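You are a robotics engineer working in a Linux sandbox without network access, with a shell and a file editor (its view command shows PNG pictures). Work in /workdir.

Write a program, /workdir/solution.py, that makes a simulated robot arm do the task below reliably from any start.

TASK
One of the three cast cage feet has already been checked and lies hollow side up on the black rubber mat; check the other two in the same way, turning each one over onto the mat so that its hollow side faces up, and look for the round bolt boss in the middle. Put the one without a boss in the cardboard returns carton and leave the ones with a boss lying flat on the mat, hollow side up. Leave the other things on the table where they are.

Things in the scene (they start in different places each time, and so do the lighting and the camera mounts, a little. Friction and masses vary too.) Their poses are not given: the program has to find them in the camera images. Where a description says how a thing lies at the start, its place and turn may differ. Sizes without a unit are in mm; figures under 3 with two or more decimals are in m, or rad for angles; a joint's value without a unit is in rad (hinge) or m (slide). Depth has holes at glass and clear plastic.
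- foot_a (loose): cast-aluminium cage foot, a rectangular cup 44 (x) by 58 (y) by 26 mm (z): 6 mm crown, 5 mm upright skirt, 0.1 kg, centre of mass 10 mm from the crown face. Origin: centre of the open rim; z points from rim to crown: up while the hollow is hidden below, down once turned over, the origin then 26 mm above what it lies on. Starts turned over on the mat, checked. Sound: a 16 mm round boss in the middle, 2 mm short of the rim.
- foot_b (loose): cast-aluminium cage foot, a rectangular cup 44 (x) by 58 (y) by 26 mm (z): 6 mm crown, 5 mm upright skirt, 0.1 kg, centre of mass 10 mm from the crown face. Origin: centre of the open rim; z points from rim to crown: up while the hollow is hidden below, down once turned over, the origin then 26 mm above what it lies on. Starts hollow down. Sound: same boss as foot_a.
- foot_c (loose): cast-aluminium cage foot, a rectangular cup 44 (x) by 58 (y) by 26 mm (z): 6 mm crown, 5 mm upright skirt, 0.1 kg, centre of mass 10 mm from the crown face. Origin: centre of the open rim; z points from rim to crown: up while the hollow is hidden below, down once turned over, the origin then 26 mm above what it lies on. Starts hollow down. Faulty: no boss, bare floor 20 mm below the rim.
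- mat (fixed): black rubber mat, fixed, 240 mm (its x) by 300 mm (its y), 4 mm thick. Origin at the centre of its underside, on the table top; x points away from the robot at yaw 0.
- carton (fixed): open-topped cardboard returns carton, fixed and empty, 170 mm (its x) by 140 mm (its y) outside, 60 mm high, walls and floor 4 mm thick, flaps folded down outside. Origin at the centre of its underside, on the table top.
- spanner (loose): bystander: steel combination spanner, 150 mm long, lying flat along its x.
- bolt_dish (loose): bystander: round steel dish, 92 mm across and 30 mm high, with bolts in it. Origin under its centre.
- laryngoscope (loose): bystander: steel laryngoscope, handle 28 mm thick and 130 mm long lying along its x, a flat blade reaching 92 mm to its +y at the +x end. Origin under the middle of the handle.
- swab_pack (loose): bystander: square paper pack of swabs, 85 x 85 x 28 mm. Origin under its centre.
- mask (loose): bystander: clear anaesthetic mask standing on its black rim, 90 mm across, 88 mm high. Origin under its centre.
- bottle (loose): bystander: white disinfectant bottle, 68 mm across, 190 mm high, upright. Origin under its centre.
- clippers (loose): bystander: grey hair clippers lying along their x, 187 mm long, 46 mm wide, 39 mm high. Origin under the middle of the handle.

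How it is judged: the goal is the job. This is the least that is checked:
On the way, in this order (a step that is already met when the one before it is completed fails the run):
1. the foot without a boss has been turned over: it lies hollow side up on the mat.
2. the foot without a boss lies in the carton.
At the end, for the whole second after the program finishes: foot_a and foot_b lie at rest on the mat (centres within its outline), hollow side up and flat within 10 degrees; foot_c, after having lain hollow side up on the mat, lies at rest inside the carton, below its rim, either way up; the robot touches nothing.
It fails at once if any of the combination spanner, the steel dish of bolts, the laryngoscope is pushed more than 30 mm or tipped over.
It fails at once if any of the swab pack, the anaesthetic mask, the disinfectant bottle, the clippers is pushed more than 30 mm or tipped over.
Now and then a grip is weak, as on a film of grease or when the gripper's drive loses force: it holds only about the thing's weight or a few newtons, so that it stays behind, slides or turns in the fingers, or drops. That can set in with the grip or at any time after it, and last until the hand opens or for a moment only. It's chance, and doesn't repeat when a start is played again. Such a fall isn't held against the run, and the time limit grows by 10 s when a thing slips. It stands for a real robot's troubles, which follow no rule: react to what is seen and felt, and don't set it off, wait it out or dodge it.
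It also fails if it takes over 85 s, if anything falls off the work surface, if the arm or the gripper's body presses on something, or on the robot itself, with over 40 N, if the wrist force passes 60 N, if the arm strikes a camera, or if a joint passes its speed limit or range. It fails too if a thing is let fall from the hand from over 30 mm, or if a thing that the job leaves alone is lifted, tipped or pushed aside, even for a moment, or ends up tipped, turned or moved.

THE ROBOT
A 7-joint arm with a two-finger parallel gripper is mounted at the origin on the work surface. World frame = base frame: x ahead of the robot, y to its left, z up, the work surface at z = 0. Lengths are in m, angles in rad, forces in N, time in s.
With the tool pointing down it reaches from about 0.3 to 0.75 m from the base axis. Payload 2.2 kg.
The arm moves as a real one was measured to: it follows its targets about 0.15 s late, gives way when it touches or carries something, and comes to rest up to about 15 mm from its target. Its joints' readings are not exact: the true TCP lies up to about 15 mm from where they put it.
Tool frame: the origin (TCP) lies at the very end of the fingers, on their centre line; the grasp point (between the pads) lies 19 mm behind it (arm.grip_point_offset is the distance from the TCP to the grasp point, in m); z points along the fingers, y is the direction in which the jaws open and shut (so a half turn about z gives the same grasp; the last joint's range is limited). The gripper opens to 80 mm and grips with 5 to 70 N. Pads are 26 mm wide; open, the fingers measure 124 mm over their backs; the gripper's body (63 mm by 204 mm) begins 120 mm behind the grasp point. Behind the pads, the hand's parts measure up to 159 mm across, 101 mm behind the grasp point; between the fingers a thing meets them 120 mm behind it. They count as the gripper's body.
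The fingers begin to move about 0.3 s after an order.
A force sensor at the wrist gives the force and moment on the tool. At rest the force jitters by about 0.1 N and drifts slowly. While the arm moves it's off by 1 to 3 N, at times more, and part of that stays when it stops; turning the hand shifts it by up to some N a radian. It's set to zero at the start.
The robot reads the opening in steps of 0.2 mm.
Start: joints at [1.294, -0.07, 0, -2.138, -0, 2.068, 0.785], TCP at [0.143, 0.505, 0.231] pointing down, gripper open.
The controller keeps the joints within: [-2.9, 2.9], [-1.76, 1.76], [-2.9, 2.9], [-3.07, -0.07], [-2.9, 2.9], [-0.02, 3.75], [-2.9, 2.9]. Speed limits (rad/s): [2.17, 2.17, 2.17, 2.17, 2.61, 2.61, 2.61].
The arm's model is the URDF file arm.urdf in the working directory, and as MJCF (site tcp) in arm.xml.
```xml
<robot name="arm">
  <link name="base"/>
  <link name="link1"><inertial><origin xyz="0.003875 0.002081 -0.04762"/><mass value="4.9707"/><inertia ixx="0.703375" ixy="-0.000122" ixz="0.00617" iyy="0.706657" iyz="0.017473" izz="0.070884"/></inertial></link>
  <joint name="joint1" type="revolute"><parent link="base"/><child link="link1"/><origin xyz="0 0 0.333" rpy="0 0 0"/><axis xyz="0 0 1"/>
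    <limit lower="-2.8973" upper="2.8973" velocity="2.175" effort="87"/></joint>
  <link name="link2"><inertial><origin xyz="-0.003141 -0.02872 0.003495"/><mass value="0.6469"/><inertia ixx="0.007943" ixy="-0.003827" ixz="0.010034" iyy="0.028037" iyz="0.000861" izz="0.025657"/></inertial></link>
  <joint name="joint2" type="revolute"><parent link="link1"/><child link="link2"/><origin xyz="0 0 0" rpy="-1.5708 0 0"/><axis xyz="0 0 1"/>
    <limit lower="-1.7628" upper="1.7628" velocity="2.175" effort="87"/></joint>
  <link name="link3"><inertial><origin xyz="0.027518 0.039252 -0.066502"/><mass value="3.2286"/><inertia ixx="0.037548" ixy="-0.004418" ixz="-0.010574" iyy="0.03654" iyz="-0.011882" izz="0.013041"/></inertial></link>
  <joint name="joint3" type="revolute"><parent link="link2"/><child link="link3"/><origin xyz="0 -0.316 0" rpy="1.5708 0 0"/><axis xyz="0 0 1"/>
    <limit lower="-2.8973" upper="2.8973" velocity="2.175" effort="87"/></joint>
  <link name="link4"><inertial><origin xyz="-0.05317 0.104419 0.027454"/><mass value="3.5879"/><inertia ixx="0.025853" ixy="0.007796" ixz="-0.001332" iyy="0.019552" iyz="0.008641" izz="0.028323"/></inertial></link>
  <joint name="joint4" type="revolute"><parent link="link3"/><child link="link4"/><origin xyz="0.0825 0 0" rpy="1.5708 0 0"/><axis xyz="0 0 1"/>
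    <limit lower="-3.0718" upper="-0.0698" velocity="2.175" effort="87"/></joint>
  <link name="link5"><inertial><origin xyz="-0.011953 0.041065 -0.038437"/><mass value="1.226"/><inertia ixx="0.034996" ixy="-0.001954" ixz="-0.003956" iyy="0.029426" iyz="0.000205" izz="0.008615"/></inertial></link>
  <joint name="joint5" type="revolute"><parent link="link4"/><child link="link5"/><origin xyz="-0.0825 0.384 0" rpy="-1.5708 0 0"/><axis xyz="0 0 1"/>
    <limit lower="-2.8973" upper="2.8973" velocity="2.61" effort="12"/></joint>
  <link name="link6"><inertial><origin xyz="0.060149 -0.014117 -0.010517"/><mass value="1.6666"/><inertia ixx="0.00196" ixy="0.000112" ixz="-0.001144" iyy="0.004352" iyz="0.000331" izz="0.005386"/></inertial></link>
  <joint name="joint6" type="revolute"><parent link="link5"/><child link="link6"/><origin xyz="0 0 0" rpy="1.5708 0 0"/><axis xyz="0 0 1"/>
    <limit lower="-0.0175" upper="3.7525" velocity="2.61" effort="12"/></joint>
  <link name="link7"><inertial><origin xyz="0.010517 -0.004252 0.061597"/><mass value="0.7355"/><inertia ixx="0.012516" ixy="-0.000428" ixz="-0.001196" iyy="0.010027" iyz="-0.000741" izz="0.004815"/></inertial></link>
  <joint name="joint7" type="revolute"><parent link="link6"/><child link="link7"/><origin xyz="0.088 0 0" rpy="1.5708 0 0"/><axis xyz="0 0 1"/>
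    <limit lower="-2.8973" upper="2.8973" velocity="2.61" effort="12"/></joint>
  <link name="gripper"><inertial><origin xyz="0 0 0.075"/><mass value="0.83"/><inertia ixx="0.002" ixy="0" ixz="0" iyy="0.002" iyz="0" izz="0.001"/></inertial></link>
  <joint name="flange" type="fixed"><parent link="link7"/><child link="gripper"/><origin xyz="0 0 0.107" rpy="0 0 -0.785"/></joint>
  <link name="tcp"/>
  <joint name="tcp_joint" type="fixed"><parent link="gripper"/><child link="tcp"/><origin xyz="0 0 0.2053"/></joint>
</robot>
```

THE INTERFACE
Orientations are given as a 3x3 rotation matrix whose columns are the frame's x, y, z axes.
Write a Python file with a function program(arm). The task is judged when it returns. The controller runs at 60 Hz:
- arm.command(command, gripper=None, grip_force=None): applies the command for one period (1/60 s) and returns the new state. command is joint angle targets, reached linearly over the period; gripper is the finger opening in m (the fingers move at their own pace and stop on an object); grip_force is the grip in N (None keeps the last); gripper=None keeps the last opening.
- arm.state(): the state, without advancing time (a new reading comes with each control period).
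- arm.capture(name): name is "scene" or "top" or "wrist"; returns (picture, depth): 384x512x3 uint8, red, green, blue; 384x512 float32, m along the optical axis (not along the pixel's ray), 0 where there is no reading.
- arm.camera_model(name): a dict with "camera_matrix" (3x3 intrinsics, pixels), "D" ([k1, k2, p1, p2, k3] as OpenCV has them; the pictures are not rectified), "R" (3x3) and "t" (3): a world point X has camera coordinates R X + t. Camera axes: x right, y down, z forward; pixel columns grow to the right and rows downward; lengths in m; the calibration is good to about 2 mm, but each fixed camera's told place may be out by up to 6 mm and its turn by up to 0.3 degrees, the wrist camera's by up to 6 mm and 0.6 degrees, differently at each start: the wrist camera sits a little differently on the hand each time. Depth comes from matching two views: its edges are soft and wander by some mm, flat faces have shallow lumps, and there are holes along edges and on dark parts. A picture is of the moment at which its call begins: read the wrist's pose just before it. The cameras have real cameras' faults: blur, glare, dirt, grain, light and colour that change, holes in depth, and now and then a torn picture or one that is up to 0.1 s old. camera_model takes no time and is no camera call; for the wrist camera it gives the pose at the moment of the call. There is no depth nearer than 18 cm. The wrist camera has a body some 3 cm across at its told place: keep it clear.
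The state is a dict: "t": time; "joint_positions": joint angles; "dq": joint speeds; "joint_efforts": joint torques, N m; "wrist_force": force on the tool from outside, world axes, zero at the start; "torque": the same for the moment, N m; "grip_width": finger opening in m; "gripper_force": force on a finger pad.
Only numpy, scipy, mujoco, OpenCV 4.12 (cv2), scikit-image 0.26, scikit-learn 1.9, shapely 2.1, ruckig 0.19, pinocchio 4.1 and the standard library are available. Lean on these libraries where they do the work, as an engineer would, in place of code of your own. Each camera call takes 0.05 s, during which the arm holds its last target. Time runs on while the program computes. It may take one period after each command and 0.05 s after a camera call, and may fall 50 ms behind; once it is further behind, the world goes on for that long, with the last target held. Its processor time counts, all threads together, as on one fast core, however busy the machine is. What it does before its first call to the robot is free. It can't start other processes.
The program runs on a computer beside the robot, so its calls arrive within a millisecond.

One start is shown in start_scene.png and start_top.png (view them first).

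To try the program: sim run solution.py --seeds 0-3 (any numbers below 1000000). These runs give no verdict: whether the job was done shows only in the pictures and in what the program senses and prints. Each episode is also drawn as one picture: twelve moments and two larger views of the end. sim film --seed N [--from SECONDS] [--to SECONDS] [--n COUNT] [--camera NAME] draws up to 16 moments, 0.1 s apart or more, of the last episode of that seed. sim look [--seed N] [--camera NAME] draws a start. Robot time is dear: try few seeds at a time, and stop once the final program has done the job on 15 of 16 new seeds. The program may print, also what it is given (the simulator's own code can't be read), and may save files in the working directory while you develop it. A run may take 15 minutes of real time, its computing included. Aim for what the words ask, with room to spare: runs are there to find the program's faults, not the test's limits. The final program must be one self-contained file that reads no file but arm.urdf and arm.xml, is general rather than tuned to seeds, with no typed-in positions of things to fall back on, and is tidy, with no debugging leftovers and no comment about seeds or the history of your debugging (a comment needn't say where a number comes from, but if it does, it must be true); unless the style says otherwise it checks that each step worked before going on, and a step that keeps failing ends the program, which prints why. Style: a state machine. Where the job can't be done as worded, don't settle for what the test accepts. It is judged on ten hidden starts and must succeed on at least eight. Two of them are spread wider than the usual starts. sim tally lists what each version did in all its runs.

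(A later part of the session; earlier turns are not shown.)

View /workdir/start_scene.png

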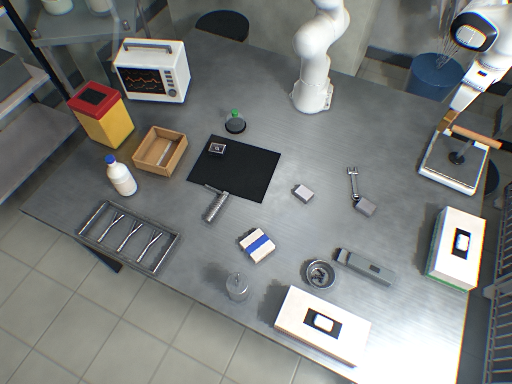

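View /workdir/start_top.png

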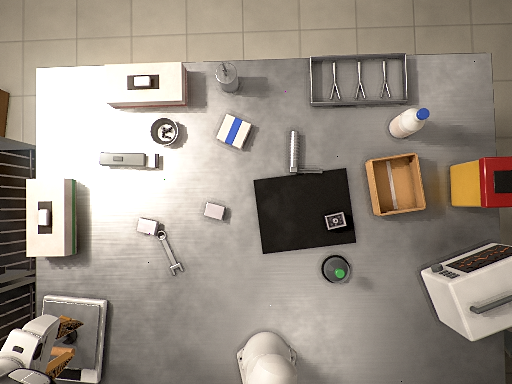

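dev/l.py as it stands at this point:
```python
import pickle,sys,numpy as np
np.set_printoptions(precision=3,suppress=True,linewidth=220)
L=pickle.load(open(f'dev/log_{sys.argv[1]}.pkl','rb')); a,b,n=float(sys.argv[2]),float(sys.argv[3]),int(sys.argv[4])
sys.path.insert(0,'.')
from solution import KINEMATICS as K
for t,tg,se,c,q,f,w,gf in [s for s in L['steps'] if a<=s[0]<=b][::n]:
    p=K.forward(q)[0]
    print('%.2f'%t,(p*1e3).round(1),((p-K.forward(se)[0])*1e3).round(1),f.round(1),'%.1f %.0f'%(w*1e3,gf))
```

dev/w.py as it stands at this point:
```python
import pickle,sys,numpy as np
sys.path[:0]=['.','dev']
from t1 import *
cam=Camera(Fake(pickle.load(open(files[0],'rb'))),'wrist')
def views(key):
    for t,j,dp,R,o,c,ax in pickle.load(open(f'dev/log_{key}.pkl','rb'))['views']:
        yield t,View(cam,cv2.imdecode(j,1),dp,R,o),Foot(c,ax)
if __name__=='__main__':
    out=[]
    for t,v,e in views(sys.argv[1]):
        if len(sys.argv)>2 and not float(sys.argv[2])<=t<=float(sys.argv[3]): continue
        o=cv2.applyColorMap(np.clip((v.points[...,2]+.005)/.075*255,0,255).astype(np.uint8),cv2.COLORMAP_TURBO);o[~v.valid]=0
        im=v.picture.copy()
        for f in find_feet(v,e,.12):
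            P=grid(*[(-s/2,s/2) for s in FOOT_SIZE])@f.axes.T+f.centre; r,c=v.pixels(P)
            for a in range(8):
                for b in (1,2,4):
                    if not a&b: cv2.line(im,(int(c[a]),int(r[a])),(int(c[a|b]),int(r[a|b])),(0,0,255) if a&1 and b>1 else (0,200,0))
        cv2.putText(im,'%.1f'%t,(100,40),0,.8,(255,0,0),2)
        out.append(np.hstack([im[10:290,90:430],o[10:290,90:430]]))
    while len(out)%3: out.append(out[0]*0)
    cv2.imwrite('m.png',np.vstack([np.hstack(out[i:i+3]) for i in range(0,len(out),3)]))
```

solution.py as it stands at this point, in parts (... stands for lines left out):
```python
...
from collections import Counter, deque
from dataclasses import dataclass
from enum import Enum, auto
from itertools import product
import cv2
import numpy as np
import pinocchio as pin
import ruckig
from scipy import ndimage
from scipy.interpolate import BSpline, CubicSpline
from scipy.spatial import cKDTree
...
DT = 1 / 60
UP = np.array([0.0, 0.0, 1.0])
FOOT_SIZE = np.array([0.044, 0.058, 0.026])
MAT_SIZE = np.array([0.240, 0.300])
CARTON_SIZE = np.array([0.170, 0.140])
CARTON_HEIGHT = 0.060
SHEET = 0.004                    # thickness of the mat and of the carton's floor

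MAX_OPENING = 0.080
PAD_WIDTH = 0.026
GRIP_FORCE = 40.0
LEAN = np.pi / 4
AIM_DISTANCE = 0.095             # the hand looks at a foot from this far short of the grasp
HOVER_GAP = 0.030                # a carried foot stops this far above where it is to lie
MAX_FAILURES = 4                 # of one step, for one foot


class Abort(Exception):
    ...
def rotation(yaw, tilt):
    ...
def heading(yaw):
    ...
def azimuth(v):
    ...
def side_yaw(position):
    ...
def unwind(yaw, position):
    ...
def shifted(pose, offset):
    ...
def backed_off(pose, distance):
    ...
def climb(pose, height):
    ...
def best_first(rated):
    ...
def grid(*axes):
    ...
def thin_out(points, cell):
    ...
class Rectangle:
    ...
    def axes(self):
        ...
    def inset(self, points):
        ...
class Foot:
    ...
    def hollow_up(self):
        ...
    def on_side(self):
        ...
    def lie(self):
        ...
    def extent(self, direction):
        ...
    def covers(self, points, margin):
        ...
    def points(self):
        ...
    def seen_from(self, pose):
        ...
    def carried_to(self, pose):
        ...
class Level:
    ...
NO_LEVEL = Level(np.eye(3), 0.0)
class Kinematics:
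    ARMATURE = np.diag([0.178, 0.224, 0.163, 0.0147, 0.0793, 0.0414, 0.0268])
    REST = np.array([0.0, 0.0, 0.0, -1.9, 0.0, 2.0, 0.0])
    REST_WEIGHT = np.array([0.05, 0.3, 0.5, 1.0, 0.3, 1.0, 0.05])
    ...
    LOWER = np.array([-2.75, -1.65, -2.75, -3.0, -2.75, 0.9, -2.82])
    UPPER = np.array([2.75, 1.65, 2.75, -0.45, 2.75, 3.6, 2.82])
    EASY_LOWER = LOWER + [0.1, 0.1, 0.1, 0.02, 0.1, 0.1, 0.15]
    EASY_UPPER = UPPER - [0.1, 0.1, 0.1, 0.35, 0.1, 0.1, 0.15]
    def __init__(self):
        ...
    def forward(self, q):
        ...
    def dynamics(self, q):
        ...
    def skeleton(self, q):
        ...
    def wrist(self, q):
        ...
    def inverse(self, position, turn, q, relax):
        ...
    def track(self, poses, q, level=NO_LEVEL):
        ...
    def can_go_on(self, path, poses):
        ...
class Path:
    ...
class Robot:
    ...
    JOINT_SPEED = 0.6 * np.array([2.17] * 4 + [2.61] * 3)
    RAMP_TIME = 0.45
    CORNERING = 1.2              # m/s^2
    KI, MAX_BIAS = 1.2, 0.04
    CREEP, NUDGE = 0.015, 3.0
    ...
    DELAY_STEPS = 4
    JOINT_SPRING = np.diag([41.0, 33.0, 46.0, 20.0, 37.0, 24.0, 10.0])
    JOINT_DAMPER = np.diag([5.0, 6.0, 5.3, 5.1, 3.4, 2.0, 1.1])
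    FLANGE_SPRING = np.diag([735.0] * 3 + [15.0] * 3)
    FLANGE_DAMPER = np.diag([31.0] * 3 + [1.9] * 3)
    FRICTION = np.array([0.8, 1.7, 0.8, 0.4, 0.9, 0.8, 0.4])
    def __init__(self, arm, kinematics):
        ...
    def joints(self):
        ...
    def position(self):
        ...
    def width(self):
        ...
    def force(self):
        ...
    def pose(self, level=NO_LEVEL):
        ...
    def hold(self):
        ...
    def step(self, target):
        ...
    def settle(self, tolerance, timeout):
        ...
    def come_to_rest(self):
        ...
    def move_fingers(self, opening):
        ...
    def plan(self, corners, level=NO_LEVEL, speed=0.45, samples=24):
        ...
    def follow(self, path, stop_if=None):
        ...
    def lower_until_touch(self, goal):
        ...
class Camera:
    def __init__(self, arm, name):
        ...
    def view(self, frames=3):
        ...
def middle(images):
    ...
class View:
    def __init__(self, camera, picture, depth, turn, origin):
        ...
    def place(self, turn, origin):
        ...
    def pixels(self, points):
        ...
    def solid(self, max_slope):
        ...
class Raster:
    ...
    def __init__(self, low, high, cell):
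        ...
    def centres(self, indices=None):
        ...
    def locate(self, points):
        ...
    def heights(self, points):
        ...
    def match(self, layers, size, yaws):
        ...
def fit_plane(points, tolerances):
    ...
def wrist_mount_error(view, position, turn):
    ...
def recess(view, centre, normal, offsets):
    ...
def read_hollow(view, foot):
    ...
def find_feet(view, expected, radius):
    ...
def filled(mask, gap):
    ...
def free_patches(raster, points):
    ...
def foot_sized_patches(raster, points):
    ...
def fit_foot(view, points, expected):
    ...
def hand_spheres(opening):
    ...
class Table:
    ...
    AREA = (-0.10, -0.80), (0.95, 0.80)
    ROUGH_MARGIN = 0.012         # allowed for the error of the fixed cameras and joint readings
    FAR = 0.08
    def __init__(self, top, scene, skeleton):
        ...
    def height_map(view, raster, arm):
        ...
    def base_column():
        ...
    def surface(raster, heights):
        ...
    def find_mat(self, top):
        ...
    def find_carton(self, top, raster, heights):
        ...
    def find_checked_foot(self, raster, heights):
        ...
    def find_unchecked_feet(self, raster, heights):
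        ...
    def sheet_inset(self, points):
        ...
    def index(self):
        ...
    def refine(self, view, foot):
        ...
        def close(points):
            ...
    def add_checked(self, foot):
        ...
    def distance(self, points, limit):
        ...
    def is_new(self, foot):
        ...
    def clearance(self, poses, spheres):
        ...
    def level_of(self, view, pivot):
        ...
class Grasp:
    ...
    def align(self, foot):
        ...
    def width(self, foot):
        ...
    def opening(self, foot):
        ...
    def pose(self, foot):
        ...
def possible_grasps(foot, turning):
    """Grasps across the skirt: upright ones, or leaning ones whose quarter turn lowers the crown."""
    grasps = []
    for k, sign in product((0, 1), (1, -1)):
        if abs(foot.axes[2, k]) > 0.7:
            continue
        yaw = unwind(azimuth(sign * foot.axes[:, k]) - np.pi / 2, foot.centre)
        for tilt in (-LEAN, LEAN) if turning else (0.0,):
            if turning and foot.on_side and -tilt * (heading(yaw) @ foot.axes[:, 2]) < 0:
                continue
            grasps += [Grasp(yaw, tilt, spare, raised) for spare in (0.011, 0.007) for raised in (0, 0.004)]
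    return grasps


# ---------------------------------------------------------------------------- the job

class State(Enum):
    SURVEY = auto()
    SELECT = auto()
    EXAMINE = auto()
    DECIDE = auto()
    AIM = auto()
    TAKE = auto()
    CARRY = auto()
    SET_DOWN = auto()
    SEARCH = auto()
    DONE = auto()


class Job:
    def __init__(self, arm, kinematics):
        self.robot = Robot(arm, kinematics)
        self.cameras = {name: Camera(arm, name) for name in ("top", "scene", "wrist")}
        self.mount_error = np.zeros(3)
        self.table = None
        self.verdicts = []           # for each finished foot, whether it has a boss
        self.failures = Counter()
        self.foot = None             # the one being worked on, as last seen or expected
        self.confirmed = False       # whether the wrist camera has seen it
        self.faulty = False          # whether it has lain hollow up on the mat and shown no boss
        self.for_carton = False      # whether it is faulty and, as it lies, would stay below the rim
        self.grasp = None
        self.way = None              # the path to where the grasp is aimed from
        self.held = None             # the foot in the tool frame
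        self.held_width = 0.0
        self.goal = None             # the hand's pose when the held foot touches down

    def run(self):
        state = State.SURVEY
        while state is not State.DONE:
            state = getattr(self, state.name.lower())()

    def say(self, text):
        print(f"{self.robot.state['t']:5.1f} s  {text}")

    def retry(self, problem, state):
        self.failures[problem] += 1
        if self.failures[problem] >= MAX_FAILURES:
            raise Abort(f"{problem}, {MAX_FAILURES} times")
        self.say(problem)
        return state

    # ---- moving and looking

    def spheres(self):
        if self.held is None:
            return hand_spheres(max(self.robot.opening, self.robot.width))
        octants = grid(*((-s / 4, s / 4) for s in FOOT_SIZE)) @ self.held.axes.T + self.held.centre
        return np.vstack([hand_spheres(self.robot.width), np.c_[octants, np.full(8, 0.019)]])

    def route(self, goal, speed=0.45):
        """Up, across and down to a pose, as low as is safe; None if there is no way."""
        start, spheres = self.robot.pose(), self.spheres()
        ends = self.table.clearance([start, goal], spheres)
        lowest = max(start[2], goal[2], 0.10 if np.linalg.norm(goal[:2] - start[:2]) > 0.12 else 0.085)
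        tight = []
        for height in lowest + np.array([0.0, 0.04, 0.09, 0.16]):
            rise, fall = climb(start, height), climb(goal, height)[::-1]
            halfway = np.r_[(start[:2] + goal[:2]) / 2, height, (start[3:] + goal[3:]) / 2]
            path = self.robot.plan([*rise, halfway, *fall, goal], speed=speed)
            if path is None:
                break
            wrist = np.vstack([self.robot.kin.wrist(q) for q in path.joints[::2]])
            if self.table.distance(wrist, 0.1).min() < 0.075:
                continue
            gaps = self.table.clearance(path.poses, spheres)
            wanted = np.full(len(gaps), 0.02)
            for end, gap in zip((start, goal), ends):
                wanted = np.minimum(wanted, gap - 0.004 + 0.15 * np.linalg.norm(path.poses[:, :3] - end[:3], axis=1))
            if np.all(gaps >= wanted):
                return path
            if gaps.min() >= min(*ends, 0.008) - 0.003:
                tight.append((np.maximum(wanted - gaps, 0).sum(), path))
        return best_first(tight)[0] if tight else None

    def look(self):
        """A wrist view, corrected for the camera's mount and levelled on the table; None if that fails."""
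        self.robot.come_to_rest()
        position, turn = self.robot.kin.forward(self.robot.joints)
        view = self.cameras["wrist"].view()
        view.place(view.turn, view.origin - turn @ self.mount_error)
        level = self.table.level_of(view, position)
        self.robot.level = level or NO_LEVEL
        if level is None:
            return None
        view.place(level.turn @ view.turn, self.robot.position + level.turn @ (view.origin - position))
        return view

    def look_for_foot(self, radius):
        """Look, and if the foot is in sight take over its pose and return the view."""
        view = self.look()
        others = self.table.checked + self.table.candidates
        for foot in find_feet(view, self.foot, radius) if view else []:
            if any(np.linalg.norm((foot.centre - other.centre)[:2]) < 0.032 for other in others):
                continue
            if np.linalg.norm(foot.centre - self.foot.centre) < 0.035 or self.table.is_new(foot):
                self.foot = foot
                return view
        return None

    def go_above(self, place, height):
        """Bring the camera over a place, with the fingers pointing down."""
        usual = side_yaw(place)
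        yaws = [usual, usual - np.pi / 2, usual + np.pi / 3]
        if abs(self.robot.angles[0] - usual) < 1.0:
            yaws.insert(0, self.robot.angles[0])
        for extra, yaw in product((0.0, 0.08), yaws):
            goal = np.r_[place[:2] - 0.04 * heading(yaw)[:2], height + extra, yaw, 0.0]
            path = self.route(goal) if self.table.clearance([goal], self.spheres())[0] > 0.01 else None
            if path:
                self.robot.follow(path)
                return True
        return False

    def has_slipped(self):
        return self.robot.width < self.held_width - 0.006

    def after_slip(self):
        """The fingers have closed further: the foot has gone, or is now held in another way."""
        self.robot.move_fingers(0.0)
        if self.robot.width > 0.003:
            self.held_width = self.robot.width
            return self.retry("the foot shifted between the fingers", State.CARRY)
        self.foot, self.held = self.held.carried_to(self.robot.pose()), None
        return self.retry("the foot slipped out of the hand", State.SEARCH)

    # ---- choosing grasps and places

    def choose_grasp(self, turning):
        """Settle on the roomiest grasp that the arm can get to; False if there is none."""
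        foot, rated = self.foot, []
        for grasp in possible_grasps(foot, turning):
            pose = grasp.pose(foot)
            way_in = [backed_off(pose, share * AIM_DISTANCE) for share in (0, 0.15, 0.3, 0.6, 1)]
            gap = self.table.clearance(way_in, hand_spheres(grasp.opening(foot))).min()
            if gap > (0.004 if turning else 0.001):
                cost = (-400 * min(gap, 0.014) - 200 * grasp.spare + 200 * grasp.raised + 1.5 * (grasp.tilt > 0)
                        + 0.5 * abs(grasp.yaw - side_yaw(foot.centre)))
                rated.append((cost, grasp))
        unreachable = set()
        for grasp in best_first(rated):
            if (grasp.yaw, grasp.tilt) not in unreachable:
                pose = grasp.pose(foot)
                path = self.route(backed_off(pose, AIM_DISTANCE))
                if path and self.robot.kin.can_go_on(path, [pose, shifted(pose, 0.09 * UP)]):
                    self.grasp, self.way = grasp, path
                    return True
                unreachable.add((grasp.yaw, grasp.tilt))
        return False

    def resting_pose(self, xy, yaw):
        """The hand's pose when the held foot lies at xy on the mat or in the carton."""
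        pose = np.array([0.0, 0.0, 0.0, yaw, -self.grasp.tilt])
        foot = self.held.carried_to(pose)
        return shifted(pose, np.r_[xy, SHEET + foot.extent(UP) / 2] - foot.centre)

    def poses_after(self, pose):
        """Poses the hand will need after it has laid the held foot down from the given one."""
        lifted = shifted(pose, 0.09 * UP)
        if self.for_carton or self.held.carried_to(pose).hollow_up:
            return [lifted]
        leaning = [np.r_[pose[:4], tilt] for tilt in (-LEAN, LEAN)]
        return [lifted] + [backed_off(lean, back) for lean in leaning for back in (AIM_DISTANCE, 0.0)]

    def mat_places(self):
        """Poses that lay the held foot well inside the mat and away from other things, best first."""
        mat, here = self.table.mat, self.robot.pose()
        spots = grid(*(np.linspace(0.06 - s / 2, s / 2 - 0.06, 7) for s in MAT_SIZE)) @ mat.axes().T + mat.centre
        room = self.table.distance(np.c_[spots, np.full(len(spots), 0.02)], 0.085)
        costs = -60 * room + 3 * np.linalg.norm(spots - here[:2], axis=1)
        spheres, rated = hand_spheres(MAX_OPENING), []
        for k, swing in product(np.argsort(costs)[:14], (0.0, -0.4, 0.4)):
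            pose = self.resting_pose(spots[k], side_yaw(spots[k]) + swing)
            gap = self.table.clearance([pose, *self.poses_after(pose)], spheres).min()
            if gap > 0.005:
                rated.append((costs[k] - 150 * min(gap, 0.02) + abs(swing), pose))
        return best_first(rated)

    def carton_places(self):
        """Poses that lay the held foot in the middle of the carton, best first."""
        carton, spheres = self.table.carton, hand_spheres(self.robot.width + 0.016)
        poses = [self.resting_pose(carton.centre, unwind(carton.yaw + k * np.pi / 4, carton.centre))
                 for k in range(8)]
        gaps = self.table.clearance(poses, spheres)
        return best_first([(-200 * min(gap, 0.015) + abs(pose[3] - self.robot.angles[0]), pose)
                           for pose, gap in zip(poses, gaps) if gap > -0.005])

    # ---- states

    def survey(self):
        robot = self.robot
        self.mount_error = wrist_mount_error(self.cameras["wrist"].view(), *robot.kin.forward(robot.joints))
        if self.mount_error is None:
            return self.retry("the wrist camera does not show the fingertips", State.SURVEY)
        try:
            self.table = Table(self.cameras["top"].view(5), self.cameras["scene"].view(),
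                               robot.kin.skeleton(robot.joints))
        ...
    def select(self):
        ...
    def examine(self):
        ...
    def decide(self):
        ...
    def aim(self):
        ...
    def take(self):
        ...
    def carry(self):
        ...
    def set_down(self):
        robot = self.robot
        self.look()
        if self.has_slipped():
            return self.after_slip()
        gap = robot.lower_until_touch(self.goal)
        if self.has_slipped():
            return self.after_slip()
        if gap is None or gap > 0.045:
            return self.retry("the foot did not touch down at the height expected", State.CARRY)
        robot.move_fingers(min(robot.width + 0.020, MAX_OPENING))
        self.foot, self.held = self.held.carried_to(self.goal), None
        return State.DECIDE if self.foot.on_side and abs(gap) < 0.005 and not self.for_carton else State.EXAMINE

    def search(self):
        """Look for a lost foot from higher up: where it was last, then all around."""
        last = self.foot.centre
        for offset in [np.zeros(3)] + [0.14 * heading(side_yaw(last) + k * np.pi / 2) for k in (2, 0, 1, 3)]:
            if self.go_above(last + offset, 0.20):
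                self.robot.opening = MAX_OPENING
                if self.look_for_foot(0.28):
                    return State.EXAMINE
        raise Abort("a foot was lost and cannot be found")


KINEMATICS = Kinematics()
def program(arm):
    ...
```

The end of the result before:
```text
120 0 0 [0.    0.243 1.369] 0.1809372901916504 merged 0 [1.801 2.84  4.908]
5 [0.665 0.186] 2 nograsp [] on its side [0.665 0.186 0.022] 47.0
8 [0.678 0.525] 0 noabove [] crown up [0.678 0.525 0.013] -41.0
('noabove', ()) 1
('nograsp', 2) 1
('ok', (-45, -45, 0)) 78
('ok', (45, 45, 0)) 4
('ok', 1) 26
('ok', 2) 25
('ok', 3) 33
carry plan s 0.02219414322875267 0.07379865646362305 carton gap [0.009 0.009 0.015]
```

```bash
cd /workdir; cat > dev/inj.py <<'E'

_carry=Job.carry; _N=[0]; _W=[None]
def _c(s):
    _N[0]+=1; mode=PLAN.get(_N[0])
    if mode=='stay':
        s.robot.move_fingers(s.robot.width+.012); s.robot.opening=0.0; _W[0]=(s.robot.state['t'],s.robot.state['t']+.35); s.held_width=s.held_width
    elif mode=='crooked':
        t=s.grasp.tilt; s.grasp.tilt=t*0.0
        r=_carry(s); s.grasp.tilt=t; return r
    elif mode: _W[0]=(s.robot.state['t']+mode,s.robot.state['t']+mode+.15)
    return _carry(s)
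Job.carry=_c
_h2=Robot.hold
def _hold2(s):
    o=s.opening
    if _W[0] and _W[0][0]<=s.state['t']<_W[0][1]: s.opening=s.width+.006 if s.width<.06 else s.width
    _h2(s); s.opening=o
Robot.hold=_hold2
E
inj(){ (cat solution.py; echo "VERB=0; PLAN=$2"; cat dev/tail.py dev/inj.py) > dev/fault.py; sim run dev/fault.py --seeds $1 | cut -c1-150; }
inj 12 "{1:'stay',3:'crooked'}"; inj 13 "{1:1.2}"
```

```text
seed 12: ran (64.08 s, 0.51 s of it while the program computed)
  peaks (forces smoothed over 0.04 s; joint_speed as a share of its limit): {'wrist_N': 7.21, 'joint_speed': 0.58}
  printed:
      3.0 s  foot crown up at (0.452, 0.233)
            take crown up z 12.9 yaw 59 tilt -45 w 44 spare 11 raised 0 gap 25.0
      9.5 s  the foot slipped out of the hand
     15.0 s  foot crown up at (0.449, 0.232)
            take crown up z 12.9 yaw 59 tilt -45 w 44 spare 11 raised 0 gap 25.0
            touch gap 2.3 xy err [ 0.7 -0.1]
            take on its side z 32.7 yaw 90 tilt -45 w 44 spare 11 raised 0 gap 25.0
            touch gap 0.7 xy err [0.8 0.4]
     32.1 s  foot hollow up at (0.433, 0.004)
     32.1 s  it has no boss
            take hollow up z 16.1 yaw 87 tilt 0 w 44 spare 11 raised 0 gap 25.0
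            touch gap -0.6 xy err [-0.3 -0.7]
     41.3 s  foot hollow up at (0.383, -0.347)
     43.6 s  foot crown up at (0.546, 0.265)
            take crown up z 12.9 yaw 48 tilt -45 w 44 spare 11 raised 0 gap 25.0
            touch gap 1.7 xy err [ 0.6 -0.5]
            take on its side z 32.8 yaw 90 tilt -45 w 44 spare 11 raised 0 gap 25.0
            touch gap 3.0 xy err [0.6 0.8]
     62.6 s  foot hollow up at (0.488, -0.025)
     62.6 s  it has a boss
     62.6 s  done: the sound feet lie hollow up on the mat, the faulty one in the carton
    log 1693988
seed 12 drawn, picture: /workdir/pics/film_27_12.png
1 run
seed 13: ran (65.37 s, 0.67 s of it while the program computed)
  peaks (forces smoothed over 0.04 s; joint_speed as a share of its limit): {'wrist_N': 9.51, 'joint_speed': 0.61}
  printed:
      3.3 s  foot crown up at (0.467, 0.438)
            take crown up z 13.1 yaw 32 tilt -45 w 44 spare 11 raised 0 gap 25.0
     10.7 s  the foot slipped out of the hand
     16.1 s  foot crown up at (0.473, 0.243)
            take crown up z 13.0 yaw 104 tilt -45 w 58 spare 11 raised 0 gap 25.0
            touch gap 0.8 xy err [-0.1 -0.2]
            take on its side z 25.9 yaw 91 tilt -45 w 58 spare 11 raised 0 gap 25.0
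            touch gap 2.8 xy err [0.7 0.1]
     35.9 s  foot hollow up at (0.440, -0.062)
     35.9 s  it has a boss
     37.1 s  foot crown up at (0.572, 0.086)
            take crown up z 13.0 yaw 88 tilt -45 w 44 spare 11 raised 0 gap 25.0
            touch gap -0.6 xy err [0.1 0.2]
            take on its side z 33.1 yaw 91 tilt -45 w 44 spare 11 raised 0 gap 25.0
            touch gap 0.8 xy err [0.4 1.4]
     55.1 s  foot hollow up at (0.559, -0.070)
     55.1 s  it has no boss
            take hollow up z 16.2 yaw 90 tilt 0 w 44 spare 11 raised 0 gap 25.0
            touch gap -1.0 xy err [-0.5 -0.8]
     63.9 s  foot hollow up at (0.474, -0.417)
     63.9 s  done: the sound feet lie hollow up on the mat, the faulty one in the carton
    log 1730064
seed 13 drawn, picture: /workdir/pics/film_28_13.png
1 run
```

```bash
cd /workdir; sed -i 's/im\[10:290,90:430\],o\[10:290,90:430\]/im,o/; s/%3/%2/; s/i:i+3/i:i+2/; s/len(out),3/len(out),2/; s/find_feet(v,e,.12)/find_feet(v,e,.28)/' dev/w.py; python dev/w.py 1693988 8 15.5; cp m.png m2.png; python dev/w.py 1730064 8 16.5; python -c "
import cv2,numpy as np;cv2.imwrite('m.png',np.vstack([cv2.imread('m2.png'),cv2.imread('m.png')]))"; python dev/l.py 1730064 8.5 13 10
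```

View /workdir/m.png

```text
8.51 [464.4 441.7  78.1] [ 1.9  0.5 -1.2] [-0.4 -0.2 -0.2] 41.7 40
8.68 [463.  438.3  93. ] [0.5 0.9 0.5] [ 0.1  0.3 -1.8] 41.7 40
8.84 [462.7 415.9  97.6] [ 0.7 -0.1 -0.1] [-0.6 -1.2 -1.6] 41.7 40
9.01 [462.4 389.  100.9] [ 0.9 -0.4  0.4] [ 0.2 -1.  -1.7] 41.7 40
9.18 [461.7 361.7 103. ] [ 0.9 -0.5  1. ] [-0.7 -0.3 -1.4] 41.7 40
9.34 [460.3 333.6 103.7] [ 0.4 -0.7  1. ] [-0.9 -1.1 -2. ] 41.7 40
9.51 [458.6 302.8 103.8] [-0.2 -0.6  0.8] [ 0.5 -1.2 -1.8] 43.1 9
9.68 [456.8 266.9 104.4] [-0.2 -0.4  1.7] [ 0.6 -0.1 -0.7] 45.3 0
9.84 [454.3 223.1 104.4] [-0.7 -1.8  2.3] [0.2 0.8 1.1] 30.4 0
10.01 [453.4 178.8 103.1] [ 0.4 -3.7  1.7] [-0.2  0.7  0.4] 13.7 0
10.18 [453.2 153.3 102.1] [ 1.3 -5.7  1.3] [ 1.2  0.1 -0.6] 1.0 0
10.34 [453.  150.7 101.9] [ 1.2 -5.8  1.2] [0.1 0.3 0.3] 0.5 0
10.51 [452.8 151.  101.9] [ 1.1 -5.5  1.1] [0.1 0.2 0.4] 0.5 0
10.68 [452.8 151.  101.9] [ 1.1 -5.5  1.1] [0.3 0.1 0.3] 0.5 0
10.84 [452.9 151.  101.9] [ 1.1 -5.1  1. ] [ 0.3  0.1 -0.1] 0.5 0
11.01 [452.1 151.9 115.2] [ 0.4 -4.4 -1.2] [-0.4  0.7 -2.6] 0.5 0
11.18 [451.9 153.2 157.8] [ 0.3 -3.5  0.1] [ 1.9 -0.7  0.6] 0.5 0
11.34 [451.6 153.3 190.5] [ 0.  -3.4  2.9] [1.  0.8 0.7] 0.5 0
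11.51 [450.1 143.  203.2] [ 0.4 -2.4  3.4] [0.3 3.3 1. ] 0.5 0
11.68 [446.4 117.6 202.4] [ 0.9 -3.5  2.4] [-0.2 -2.8 -0.7] 0.5 0
11.84 [443.6 110.1 201.8] [-0.4 -3.1  1.8] [-0.3  0.1  0.2] 0.5 0
12.33 [443.5 110.4 201.6] [-0.5 -2.8  1.6] [ 0.4 -0.1 -0.1] 18.6 0
12.50 [444.6 106.8 201.3] [-1.3 -0.7  1.3] [0.4 2.2 0.6] 35.2 0
12.67 [455.8  72.9 200. ] [-2.1  1.   0. ] [-0.6  1.2  0.2] 52.0 0
12.83 [475.7  17.  200.3] [-0.6 -0.7  0.3] [ 1.9  0.1 -0.2] 68.6 0
13.00 [488.1 -17.9 200.2] [ 0.7 -2.8  0.2] [ 1.7 -1.9  0.1] 79.3 0
```

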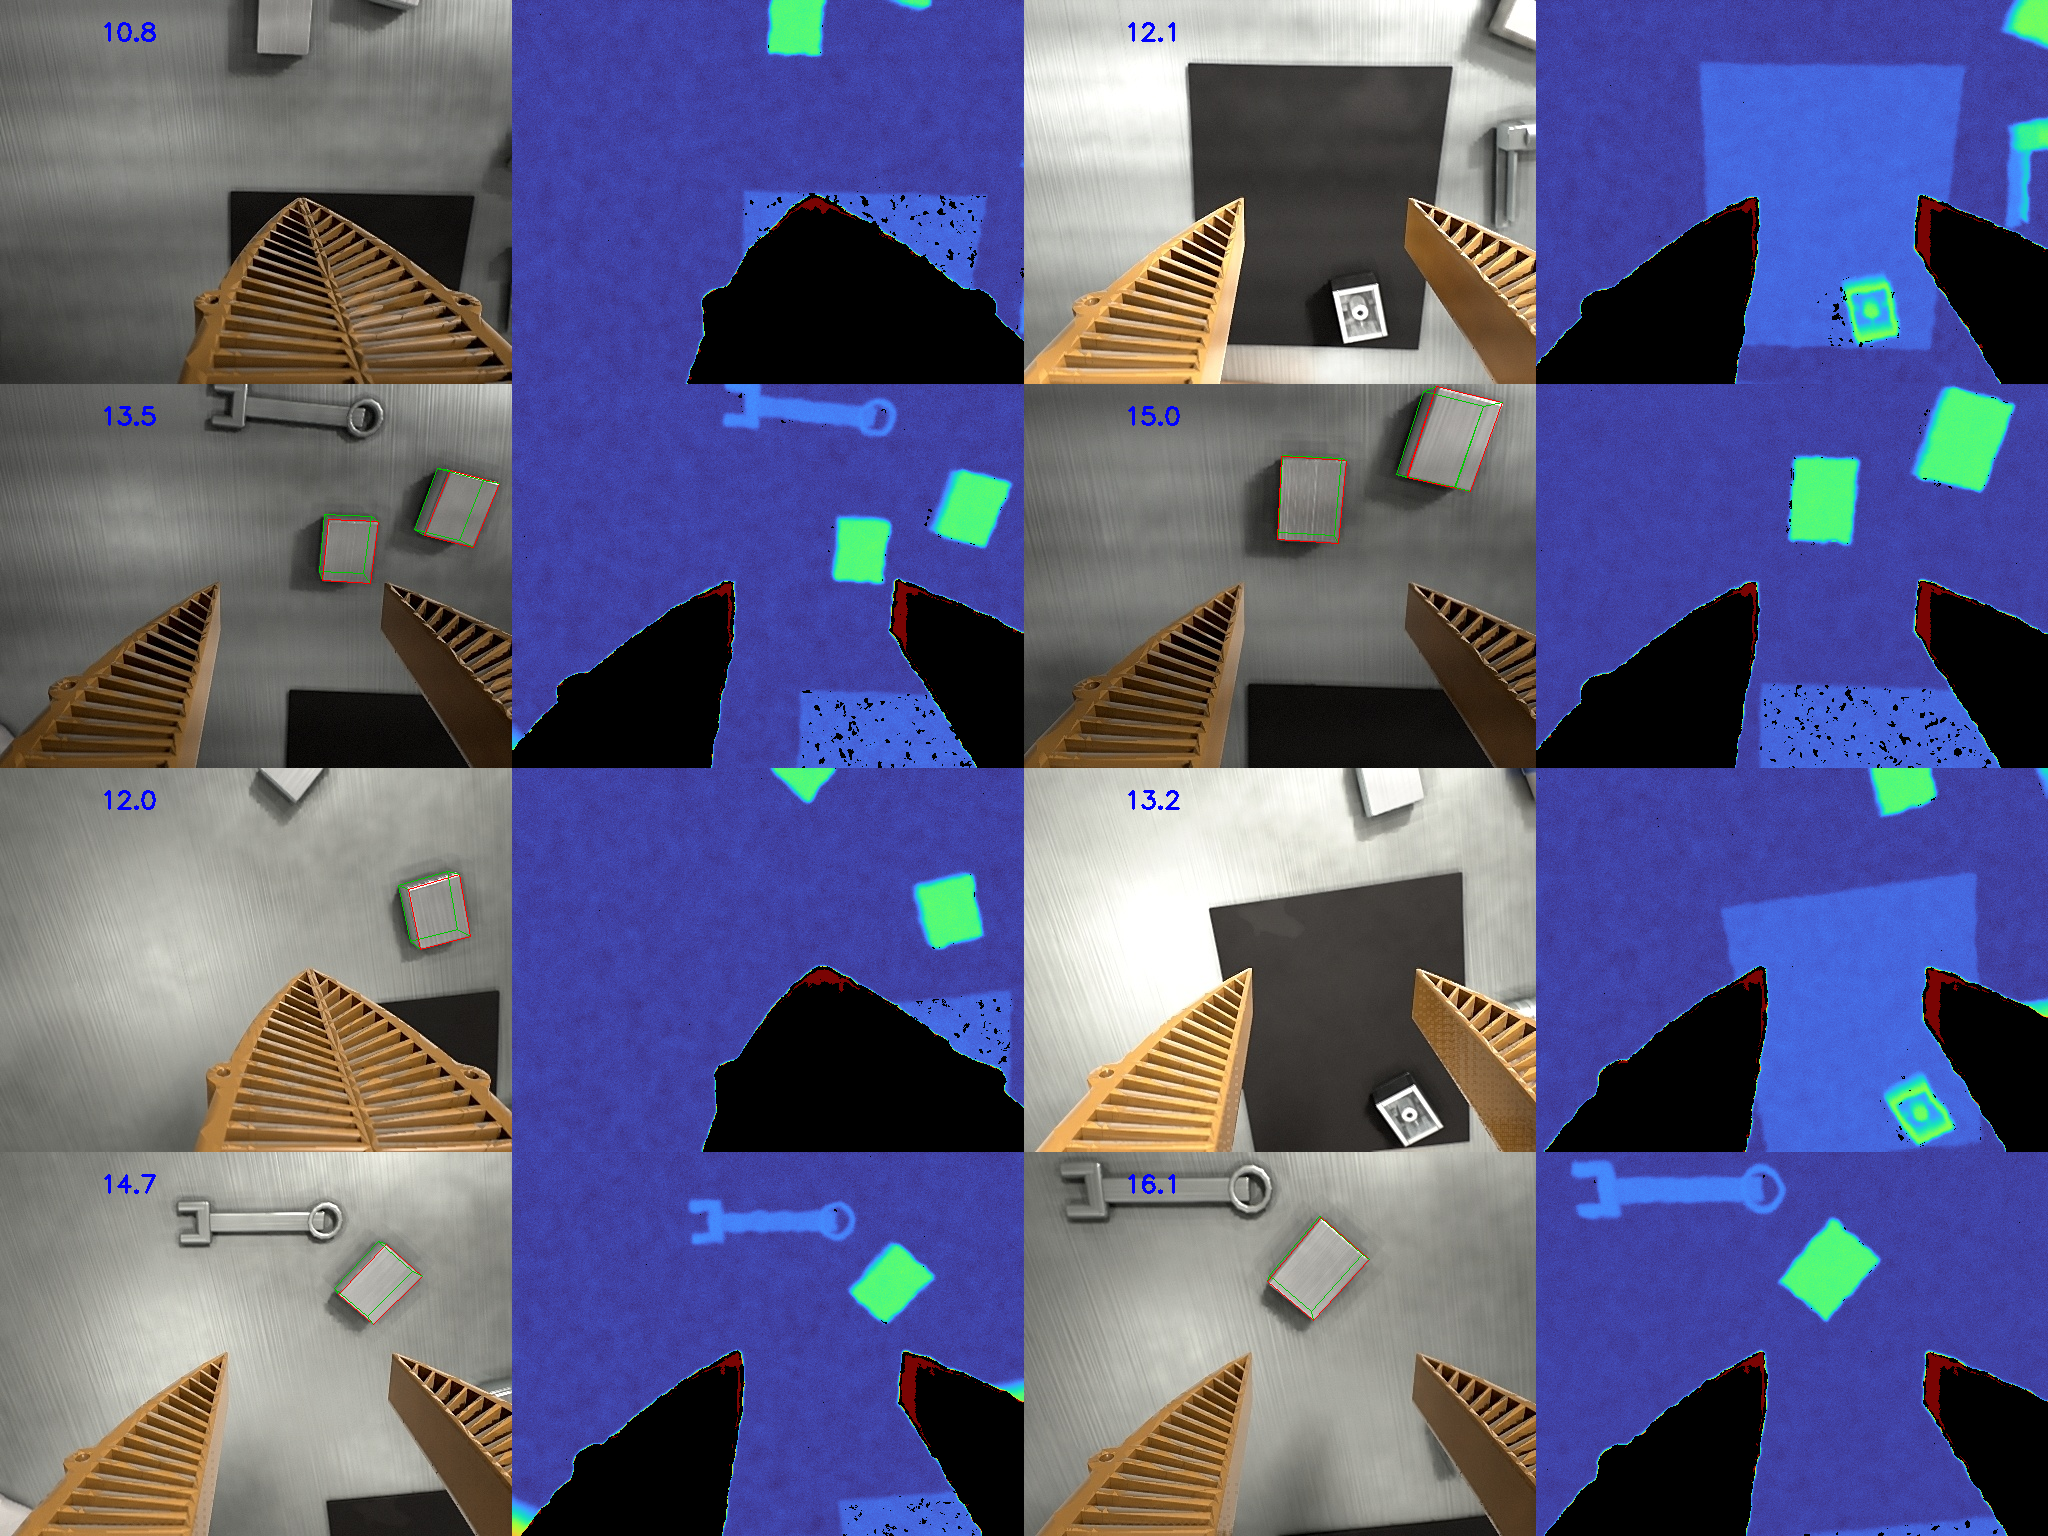

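```bash
cd /workdir; python - <<'E'
s=open('solution.py').read()
def rep(a,b):
    global s
    assert s.count(a)==1,a
    s=s.replace(a,b)
def between(a,b,new):
    global s
    i=s.index(a); j=s.index(b,i); s=s[:i]+new+s[j:]
between("    def has_slipped","    def after_slip",'''    def has_slipped(self):
        """Watch the grip; while it holds, keep track of where the foot is."""
        if self.robot.width < self.held_width - 0.006:
            return True
        self.foot.centre = self.robot.position
        return False

''')
rep("        self.foot, self.held = self.held.carried_to(self.robot.pose()), None\n","        self.held = None\n")
between("    def mat_places","    # ---- states",'''    def mat_places(self):
        """Yield poses that lay the held foot well inside the mat and away from other things, best first."""
        mat, spheres = self.table.mat, hand_spheres(MAX_OPENING)
        spots = grid(*(np.linspace(0.06 - s / 2, s / 2 - 0.06, 7) for s in MAT_SIZE)) @ mat.axes().T + mat.centre
        room = self.table.distance(np.c_[spots, np.full(len(spots), 0.02)], 0.085)
        costs = -60 * room + 3 * np.linalg.norm(spots - self.robot.position[:2], axis=1)
        for batch in np.array_split(np.argsort(costs), 4):
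            rated = []
            for k, swing in product(batch[room[batch] > 0.045], (0.0, -0.4, 0.4)):
                pose = self.resting_pose(spots[k], side_yaw(spots[k]) + swing)
                gap = self.table.clearance([pose, *self.poses_after(pose)], spheres).min()
                if gap > 0.005:
                    rated.append((costs[k] - 150 * min(gap, 0.02) + abs(swing), pose))
            yield from best_first(rated)

    def carton_places(self):
        """Poses that lay the held foot in or near the middle of the carton, best first."""
        carton, spheres, rated = self.table.carton, hand_spheres(self.robot.width + RELEASE_OPENING), []
        for offset, k in product(grid((0, -0.018, 0.018), (0, -0.012, 0.012)), range(8)):
            yaw = unwind(carton.yaw + k * np.pi / 4, carton.centre)
            pose = self.resting_pose(carton.centre + carton.axes() @ offset, yaw)
            gap = self.table.clearance([pose], spheres)[0]
            if gap > -0.005:
                cost = -200 * min(gap, 0.015) + 60 * np.linalg.norm(offset) + abs(yaw - self.robot.angles[0])
                rated.append((cost, pose))
        return best_first(rated)

''')
rep("min(robot.width + 0.020, MAX_OPENING)","min(robot.width + RELEASE_OPENING, MAX_OPENING)")
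rep("GRIP_FORCE = 40.0\n","RELEASE_OPENING = 0.020          # the fingers open by this much to let go\nGRIP_FORCE = 40.0\n")
rep('''        for offset in [np.zeros(3)] + [0.14 * heading(side_yaw(last) + k * np.pi / 2) for k in (2, 0, 1, 3)]:
''','''        around = [0.14 * heading(side_yaw(last) + k * np.pi / 3) for k in (3, 0, 1, 2, 4, 5)]
        for offset in [np.zeros(3), *around]:
''')
open('solution.py','w').write(s)
E
OMP_NUM_THREADS=1 python dev/t3.py 2 | tail -14; awk 'length>118' solution.py; sed -n '/^class State/,$p' solution.py
```

```text
3 [0.632 0.522] 2 nograsp [] on its side [0.632 0.522 0.022] -116.0
10 [0.679 0.5  ] 1 noabove [] on its side [0.679 0.5   0.029] -61.0
11 [0.697 0.538] 1 noabove [] on its side [0.697 0.538 0.029] 38.0
('noabove', 1) 2
('nograsp', 2) 1
('ok', (-45, -45, 0)) 73
('ok', (0, -45, -45, 0)) 1
('ok', (45, 45, 0)) 2
('ok', 1) 29
('ok', 2) 26
('ok', 3) 34
carry plan s 0.024271351154719557 0.09984135627746582 carton gap [0.009 0.009 0.016]
class State(Enum):
    SURVEY = auto()
    SELECT = auto()
    EXAMINE = auto()
    DECIDE = auto()
    AIM = auto()
    TAKE = auto()
    CARRY = auto()
    SET_DOWN = auto()
    SEARCH = auto()
    DONE = auto()


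class Job:
    def __init__(self, arm, kinematics):
        self.robot = Robot(arm, kinematics)
        self.cameras = {name: Camera(arm, name) for name in ("top", "scene", "wrist")}
        self.mount_error = np.zeros(3)
        self.table = None
        self.verdicts = []           # for each finished foot, whether it has a boss
        self.failures = Counter()
        self.foot = None             # the one being worked on, as last seen or expected
        self.confirmed = False       # whether the wrist camera has seen it
        self.faulty = False          # whether it has lain hollow up on the mat and shown no boss
        self.for_carton = False      # whether it is faulty and, as it lies, would stay below the rim
        self.grasp = None
        self.way = None              # the path to where the grasp is aimed from
        self.held = None             # the foot in the tool frame
        self.held_width = 0.0
        self.goal = None             # the hand's pose when the held foot touches down

    def run(self):
        state = State.SURVEY
        while state is not State.DONE:
            state = getattr(self, state.name.lower())()

    def say(self, text):
        print(f"{self.robot.state['t']:5.1f} s  {text}")

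    def retry(self, problem, state):
        self.failures[problem] += 1
        if self.failures[problem] >= MAX_FAILURES:
            raise Abort(f"{problem}, {MAX_FAILURES} times")
        self.say(problem)
        return state

    # ---- moving and looking

    def spheres(self):
        if self.held is None:
            return hand_spheres(max(self.robot.opening, self.robot.width))
        octants = grid(*((-s / 4, s / 4) for s in FOOT_SIZE)) @ self.held.axes.T + self.held.centre
        return np.vstack([hand_spheres(self.robot.width), np.c_[octants, np.full(8, 0.019)]])

    def route(self, goal, speed=0.45):
        """Up, across and down to a pose, as low as is safe; None if there is no way."""
        start, spheres = self.robot.pose(), self.spheres()
        ends = self.table.clearance([start, goal], spheres)
        lowest = max(start[2], goal[2], 0.10 if np.linalg.norm(goal[:2] - start[:2]) > 0.12 else 0.085)
        tight = []
        for height in lowest + np.array([0.0, 0.04, 0.09, 0.16]):
            rise, fall = climb(start, height), climb(goal, height)[::-1]
            halfway = np.r_[(start[:2] + goal[:2]) / 2, height, (start[3:] + goal[3:]) / 2]
            path = self.robot.plan([*rise, halfway, *fall, goal], speed=speed)
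            if path is None:
                break
            wrist = np.vstack([self.robot.kin.wrist(q) for q in path.joints[::2]])
            if self.table.distance(wrist, 0.1).min() < 0.075:
                continue
            gaps = self.table.clearance(path.poses, spheres)
            wanted = np.full(len(gaps), 0.02)
            for end, gap in zip((start, goal), ends):
                wanted = np.minimum(wanted, gap - 0.004 + 0.15 * np.linalg.norm(path.poses[:, :3] - end[:3], axis=1))
            if np.all(gaps >= wanted):
                return path
            if gaps.min() >= min(*ends, 0.008) - 0.003:
                tight.append((np.maximum(wanted - gaps, 0).sum(), path))
        return best_first(tight)[0] if tight else None

    def look(self):
        """A wrist view, corrected for the camera's mount and levelled on the table; None if that fails."""
        self.robot.come_to_rest()
        position, turn = self.robot.kin.forward(self.robot.joints)
        view = self.cameras["wrist"].view()
        view.place(view.turn, view.origin - turn @ self.mount_error)
        level = self.table.level_of(view, position)
        self.robot.level = level or NO_LEVEL
        if level is None:
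            return None
        view.place(level.turn @ view.turn, self.robot.position + level.turn @ (view.origin - position))
        return view

    def look_for_foot(self, radius):
        """Look, and if the foot is in sight take over its pose and return the view."""
        view = self.look()
        others = self.table.checked + self.table.candidates
        for foot in find_feet(view, self.foot, radius) if view else []:
            if any(np.linalg.norm((foot.centre - other.centre)[:2]) < 0.032 for other in others):
                continue
            if np.linalg.norm(foot.centre - self.foot.centre) < 0.035 or self.table.is_new(foot):
                self.foot = foot
                return view
        return None

    def go_above(self, place, height):
        """Bring the camera over a place, with the fingers pointing down."""
        usual = side_yaw(place)
        yaws = [usual, usual - np.pi / 2, usual + np.pi / 3]
        if abs(self.robot.angles[0] - usual) < 1.0:
            yaws.insert(0, self.robot.angles[0])
        for extra, yaw in product((0.0, 0.08), yaws):
            goal = np.r_[place[:2] - 0.04 * heading(yaw)[:2], height + extra, yaw, 0.0]
            path = self.route(goal) if self.table.clearance([goal], self.spheres())[0] > 0.01 else None
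            if path:
                self.robot.follow(path)
                return True
        return False

    def has_slipped(self):
        """Watch the grip; while it holds, keep track of where the foot is."""
        if self.robot.width < self.held_width - 0.006:
            return True
        self.foot.centre = self.robot.position
        return False

    def after_slip(self):
        """The fingers have closed further: the foot has gone, or is now held in another way."""
        self.robot.move_fingers(0.0)
        if self.robot.width > 0.003:
            self.held_width = self.robot.width
            return self.retry("the foot shifted between the fingers", State.CARRY)
        self.held = None
        return self.retry("the foot slipped out of the hand", State.SEARCH)

    # ---- choosing grasps and places

    def choose_grasp(self, turning):
        """Settle on the roomiest grasp that the arm can get to; False if there is none."""
        foot, rated = self.foot, []
        for grasp in possible_grasps(foot, turning):
            pose = grasp.pose(foot)
            way_in = [backed_off(pose, share * AIM_DISTANCE) for share in (0, 0.15, 0.3, 0.6, 1)]
            gap = self.table.clearance(way_in, hand_spheres(grasp.opening(foot))).min()
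            if gap > (0.004 if turning else 0.001):
                cost = (-400 * min(gap, 0.014) - 200 * grasp.spare + 200 * grasp.raised + 1.5 * (grasp.tilt > 0)
                        + 0.5 * abs(grasp.yaw - side_yaw(foot.centre)))
                rated.append((cost, grasp))
        unreachable = set()
        for grasp in best_first(rated):
            if (grasp.yaw, grasp.tilt) not in unreachable:
                pose = grasp.pose(foot)
                path = self.route(backed_off(pose, AIM_DISTANCE))
                if path and self.robot.kin.can_go_on(path, [pose, shifted(pose, 0.09 * UP)]):
                    self.grasp, self.way = grasp, path
                    return True
                unreachable.add((grasp.yaw, grasp.tilt))
        return False

    def resting_pose(self, xy, yaw):
        """The hand's pose when the held foot lies at xy on the mat or in the carton."""
        pose = np.array([0.0, 0.0, 0.0, yaw, -self.grasp.tilt])
        foot = self.held.carried_to(pose)
        return shifted(pose, np.r_[xy, SHEET + foot.extent(UP) / 2] - foot.centre)

    def poses_after(self, pose):
        """Poses the hand will need after it has laid the held foot down from the given one."""
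        lifted = shifted(pose, 0.09 * UP)
        if self.for_carton or self.held.carried_to(pose).hollow_up:
            return [lifted]
        leaning = [np.r_[pose[:4], tilt] for tilt in (-LEAN, LEAN)]
        return [lifted] + [backed_off(lean, back) for lean in leaning for back in (AIM_DISTANCE, 0.0)]

    def mat_places(self):
        """Yield poses that lay the held foot well inside the mat and away from other things, best first."""
        mat, spheres = self.table.mat, hand_spheres(MAX_OPENING)
        spots = grid(*(np.linspace(0.06 - s / 2, s / 2 - 0.06, 7) for s in MAT_SIZE)) @ mat.axes().T + mat.centre
        room = self.table.distance(np.c_[spots, np.full(len(spots), 0.02)], 0.085)
        costs = -60 * room + 3 * np.linalg.norm(spots - self.robot.position[:2], axis=1)
        for batch in np.array_split(np.argsort(costs), 4):
            rated = []
            for k, swing in product(batch[room[batch] > 0.045], (0.0, -0.4, 0.4)):
                pose = self.resting_pose(spots[k], side_yaw(spots[k]) + swing)
                gap = self.table.clearance([pose, *self.poses_after(pose)], spheres).min()
                if gap > 0.005:
                    rated.append((costs[k] - 150 * min(gap, 0.02) + abs(swing), pose))
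            yield from best_first(rated)

    def carton_places(self):
        """Poses that lay the held foot in or near the middle of the carton, best first."""
        carton, spheres, rated = self.table.carton, hand_spheres(self.robot.width + RELEASE_OPENING), []
        for offset, k in product(grid((0, -0.018, 0.018), (0, -0.012, 0.012)), range(8)):
            yaw = unwind(carton.yaw + k * np.pi / 4, carton.centre)
            pose = self.resting_pose(carton.centre + carton.axes() @ offset, yaw)
            gap = self.table.clearance([pose], spheres)[0]
            if gap > -0.005:
                cost = -200 * min(gap, 0.015) + 60 * np.linalg.norm(offset) + abs(yaw - self.robot.angles[0])
                rated.append((cost, pose))
        return best_first(rated)

    # ---- states

    def survey(self):
        robot = self.robot
        self.mount_error = wrist_mount_error(self.cameras["wrist"].view(), *robot.kin.forward(robot.joints))
        if self.mount_error is None:
            return self.retry("the wrist camera does not show the fingertips", State.SURVEY)
        try:
            self.table = Table(self.cameras["top"].view(5), self.cameras["scene"].view(),
                               robot.kin.skeleton(robot.joints))
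        except Abort as problem:
            return self.retry(str(problem), State.SURVEY)
        if len(self.table.candidates) < 2:
            return self.retry("two unchecked feet are not to be seen", State.SURVEY)
        self.table.candidates[:2] = sorted(self.table.candidates[:2],
                                           key=lambda foot: np.linalg.norm(foot.centre - robot.position))
        return State.SELECT

    def select(self):
        if len(self.verdicts) == 2:
            if self.verdicts.count(False) != 1:
                raise Abort(f"one foot should lack a boss, but {self.verdicts.count(False)} were seen to")
            self.say("done: the sound feet lie hollow up on the mat, the faulty one in the carton")
            return State.DONE
        if not self.table.candidates:
            raise Abort("no other unchecked foot was found")
        self.foot = self.table.candidates.pop(0)
        self.confirmed = self.faulty = False
        self.failures.clear()
        return State.EXAMINE

    def examine(self):
        """See from above how the foot lies and what is around it."""
        view, expected = None, self.foot
        if self.go_above(expected.centre, 0.125):
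            self.robot.opening = MAX_OPENING
            view = self.look_for_foot(0.09) or self.look_for_foot(0.12)
        if view is None and not self.confirmed:
            self.say("no foot here after all")
            return State.SELECT
        if view is None:
            return self.retry("the foot is not where it was expected", State.SEARCH)
        self.confirmed = True
        self.table.refine(view, self.foot)
        self.say(f"foot {self.foot.lie} at ({self.foot.centre[0]:.3f}, {self.foot.centre[1]:.3f})")
        if self.foot.lie != expected.lie:
            return self.retry("the foot lies differently than expected", State.DECIDE)
        return State.DECIDE

    def decide(self):
        foot, table = self.foot, self.table
        self.for_carton = self.faulty and foot.extent(UP) < CARTON_HEIGHT - 0.01
        if self.for_carton and table.carton.inset(foot.centre) > 0:
            self.verdicts.append(False)
            return State.SELECT
        if not self.faulty and foot.hollow_up and table.mat.inset(foot.centre) > 0.04:
            if foot.boss is None:
                return self.retry("the middle of the hollow cannot be made out", State.EXAMINE)
            self.say("it has a boss" if foot.boss else "it has no boss")
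            if foot.boss:
                table.add_checked(foot)
                self.verdicts.append(True)
                return State.SELECT
            self.faulty = self.for_carton = True

        turning = not (self.for_carton or foot.hollow_up)
        if self.choose_grasp(turning):
            return State.AIM
        if turning and self.choose_grasp(False):
            return self.retry("no room for a leaning hand, so the foot must first be moved", State.AIM)
        return self.retry("there is no room to grasp the foot", State.EXAMINE)

    def aim(self):
        """Measure the foot again from just short of the grasp, where the arm errs as it will there."""
        expected = self.foot
        self.robot.opening = self.grasp.opening(expected)
        self.robot.follow(self.way)
        if abs(self.robot.width - self.robot.opening) > 0.005:
            self.robot.move_fingers(self.robot.opening)
        if self.look_for_foot(0.07) is None:
            return self.retry("the foot is not in front of the hand", State.EXAMINE)
        if np.linalg.norm(self.foot.centre - expected.centre) > 0.03:
            return self.retry("the foot has moved", State.EXAMINE)
        if (self.foot.axes[:, 2] @ expected.axes[:, 2] < 0.95
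                or abs(self.foot.axes[:, 1] @ expected.axes[:, 1]) < 0.95):
            return self.retry("the foot lies differently than expected", State.DECIDE)
        self.grasp.align(self.foot)
        return State.TAKE

    def take(self):
        robot, pose = self.robot, self.grasp.pose(self.foot)
        path = robot.plan([backed_off(pose, 0.065), backed_off(pose, 0.04), pose], robot.level, 0.14, 12)
        if path is None:
            return self.retry("the grasp is out of reach", State.EXAMINE)
        free = robot.force
        if not robot.follow(path, lambda: np.linalg.norm(robot.force - free) > 9):
            return self.retry("the hand met something on its way to the foot", State.EXAMINE)
        robot.settle(0.0015, 0.6)
        reached = np.r_[robot.position, pose[3:]]
        robot.move_fingers(0.0)
        if not -0.009 < robot.width - self.grasp.width(self.foot) < 0.004:   # the fingers bend a little
            robot.move_fingers(self.grasp.opening(self.foot))
            return self.retry("the fingers did not close on the foot's sides", State.EXAMINE)
        self.held, self.held_width = self.foot.seen_from(reached), robot.width
        self.held.centre[1] = 0.0
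        return State.CARRY

    def carry(self):
        gap = HOVER_GAP + (CARTON_HEIGHT - 0.01 if self.for_carton else 0.0)
        for self.goal in self.carton_places() if self.for_carton else self.mat_places():
            path = self.route(shifted(self.goal, gap * UP), speed=0.35)
            if path and self.robot.kin.can_go_on(path, [self.goal, *self.poses_after(self.goal)]):
                return State.SET_DOWN if self.robot.follow(path, self.has_slipped) else self.after_slip()
        raise Abort("there is no way to a free place for the foot")

    def set_down(self):
        robot = self.robot
        self.look()
        if self.has_slipped():
            return self.after_slip()
        gap = robot.lower_until_touch(self.goal)
        if self.has_slipped():
            return self.after_slip()
        if gap is None or gap > 0.045:
            return self.retry("the foot did not touch down at the height expected", State.CARRY)
        robot.move_fingers(min(robot.width + RELEASE_OPENING, MAX_OPENING))
        self.foot, self.held = self.held.carried_to(self.goal), None
        return State.DECIDE if self.foot.on_side and abs(gap) < 0.005 and not self.for_carton else State.EXAMINE

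    def search(self):
        """Look for a lost foot from higher up: where it was last, then all around."""
        last = self.foot.centre
        around = [0.14 * heading(side_yaw(last) + k * np.pi / 3) for k in (3, 0, 1, 2, 4, 5)]
        for offset in [np.zeros(3), *around]:
            if self.go_above(last + offset, 0.20):
                self.robot.opening = MAX_OPENING
                if self.look_for_foot(0.28):
                    return State.EXAMINE
        raise Abort("a foot was lost and cannot be found")


KINEMATICS = Kinematics()


def program(arm):
    job = Job(arm, KINEMATICS)
    try:
        job.run()
    except Abort as reason:
        job.say(f"stopped: {reason}")
```

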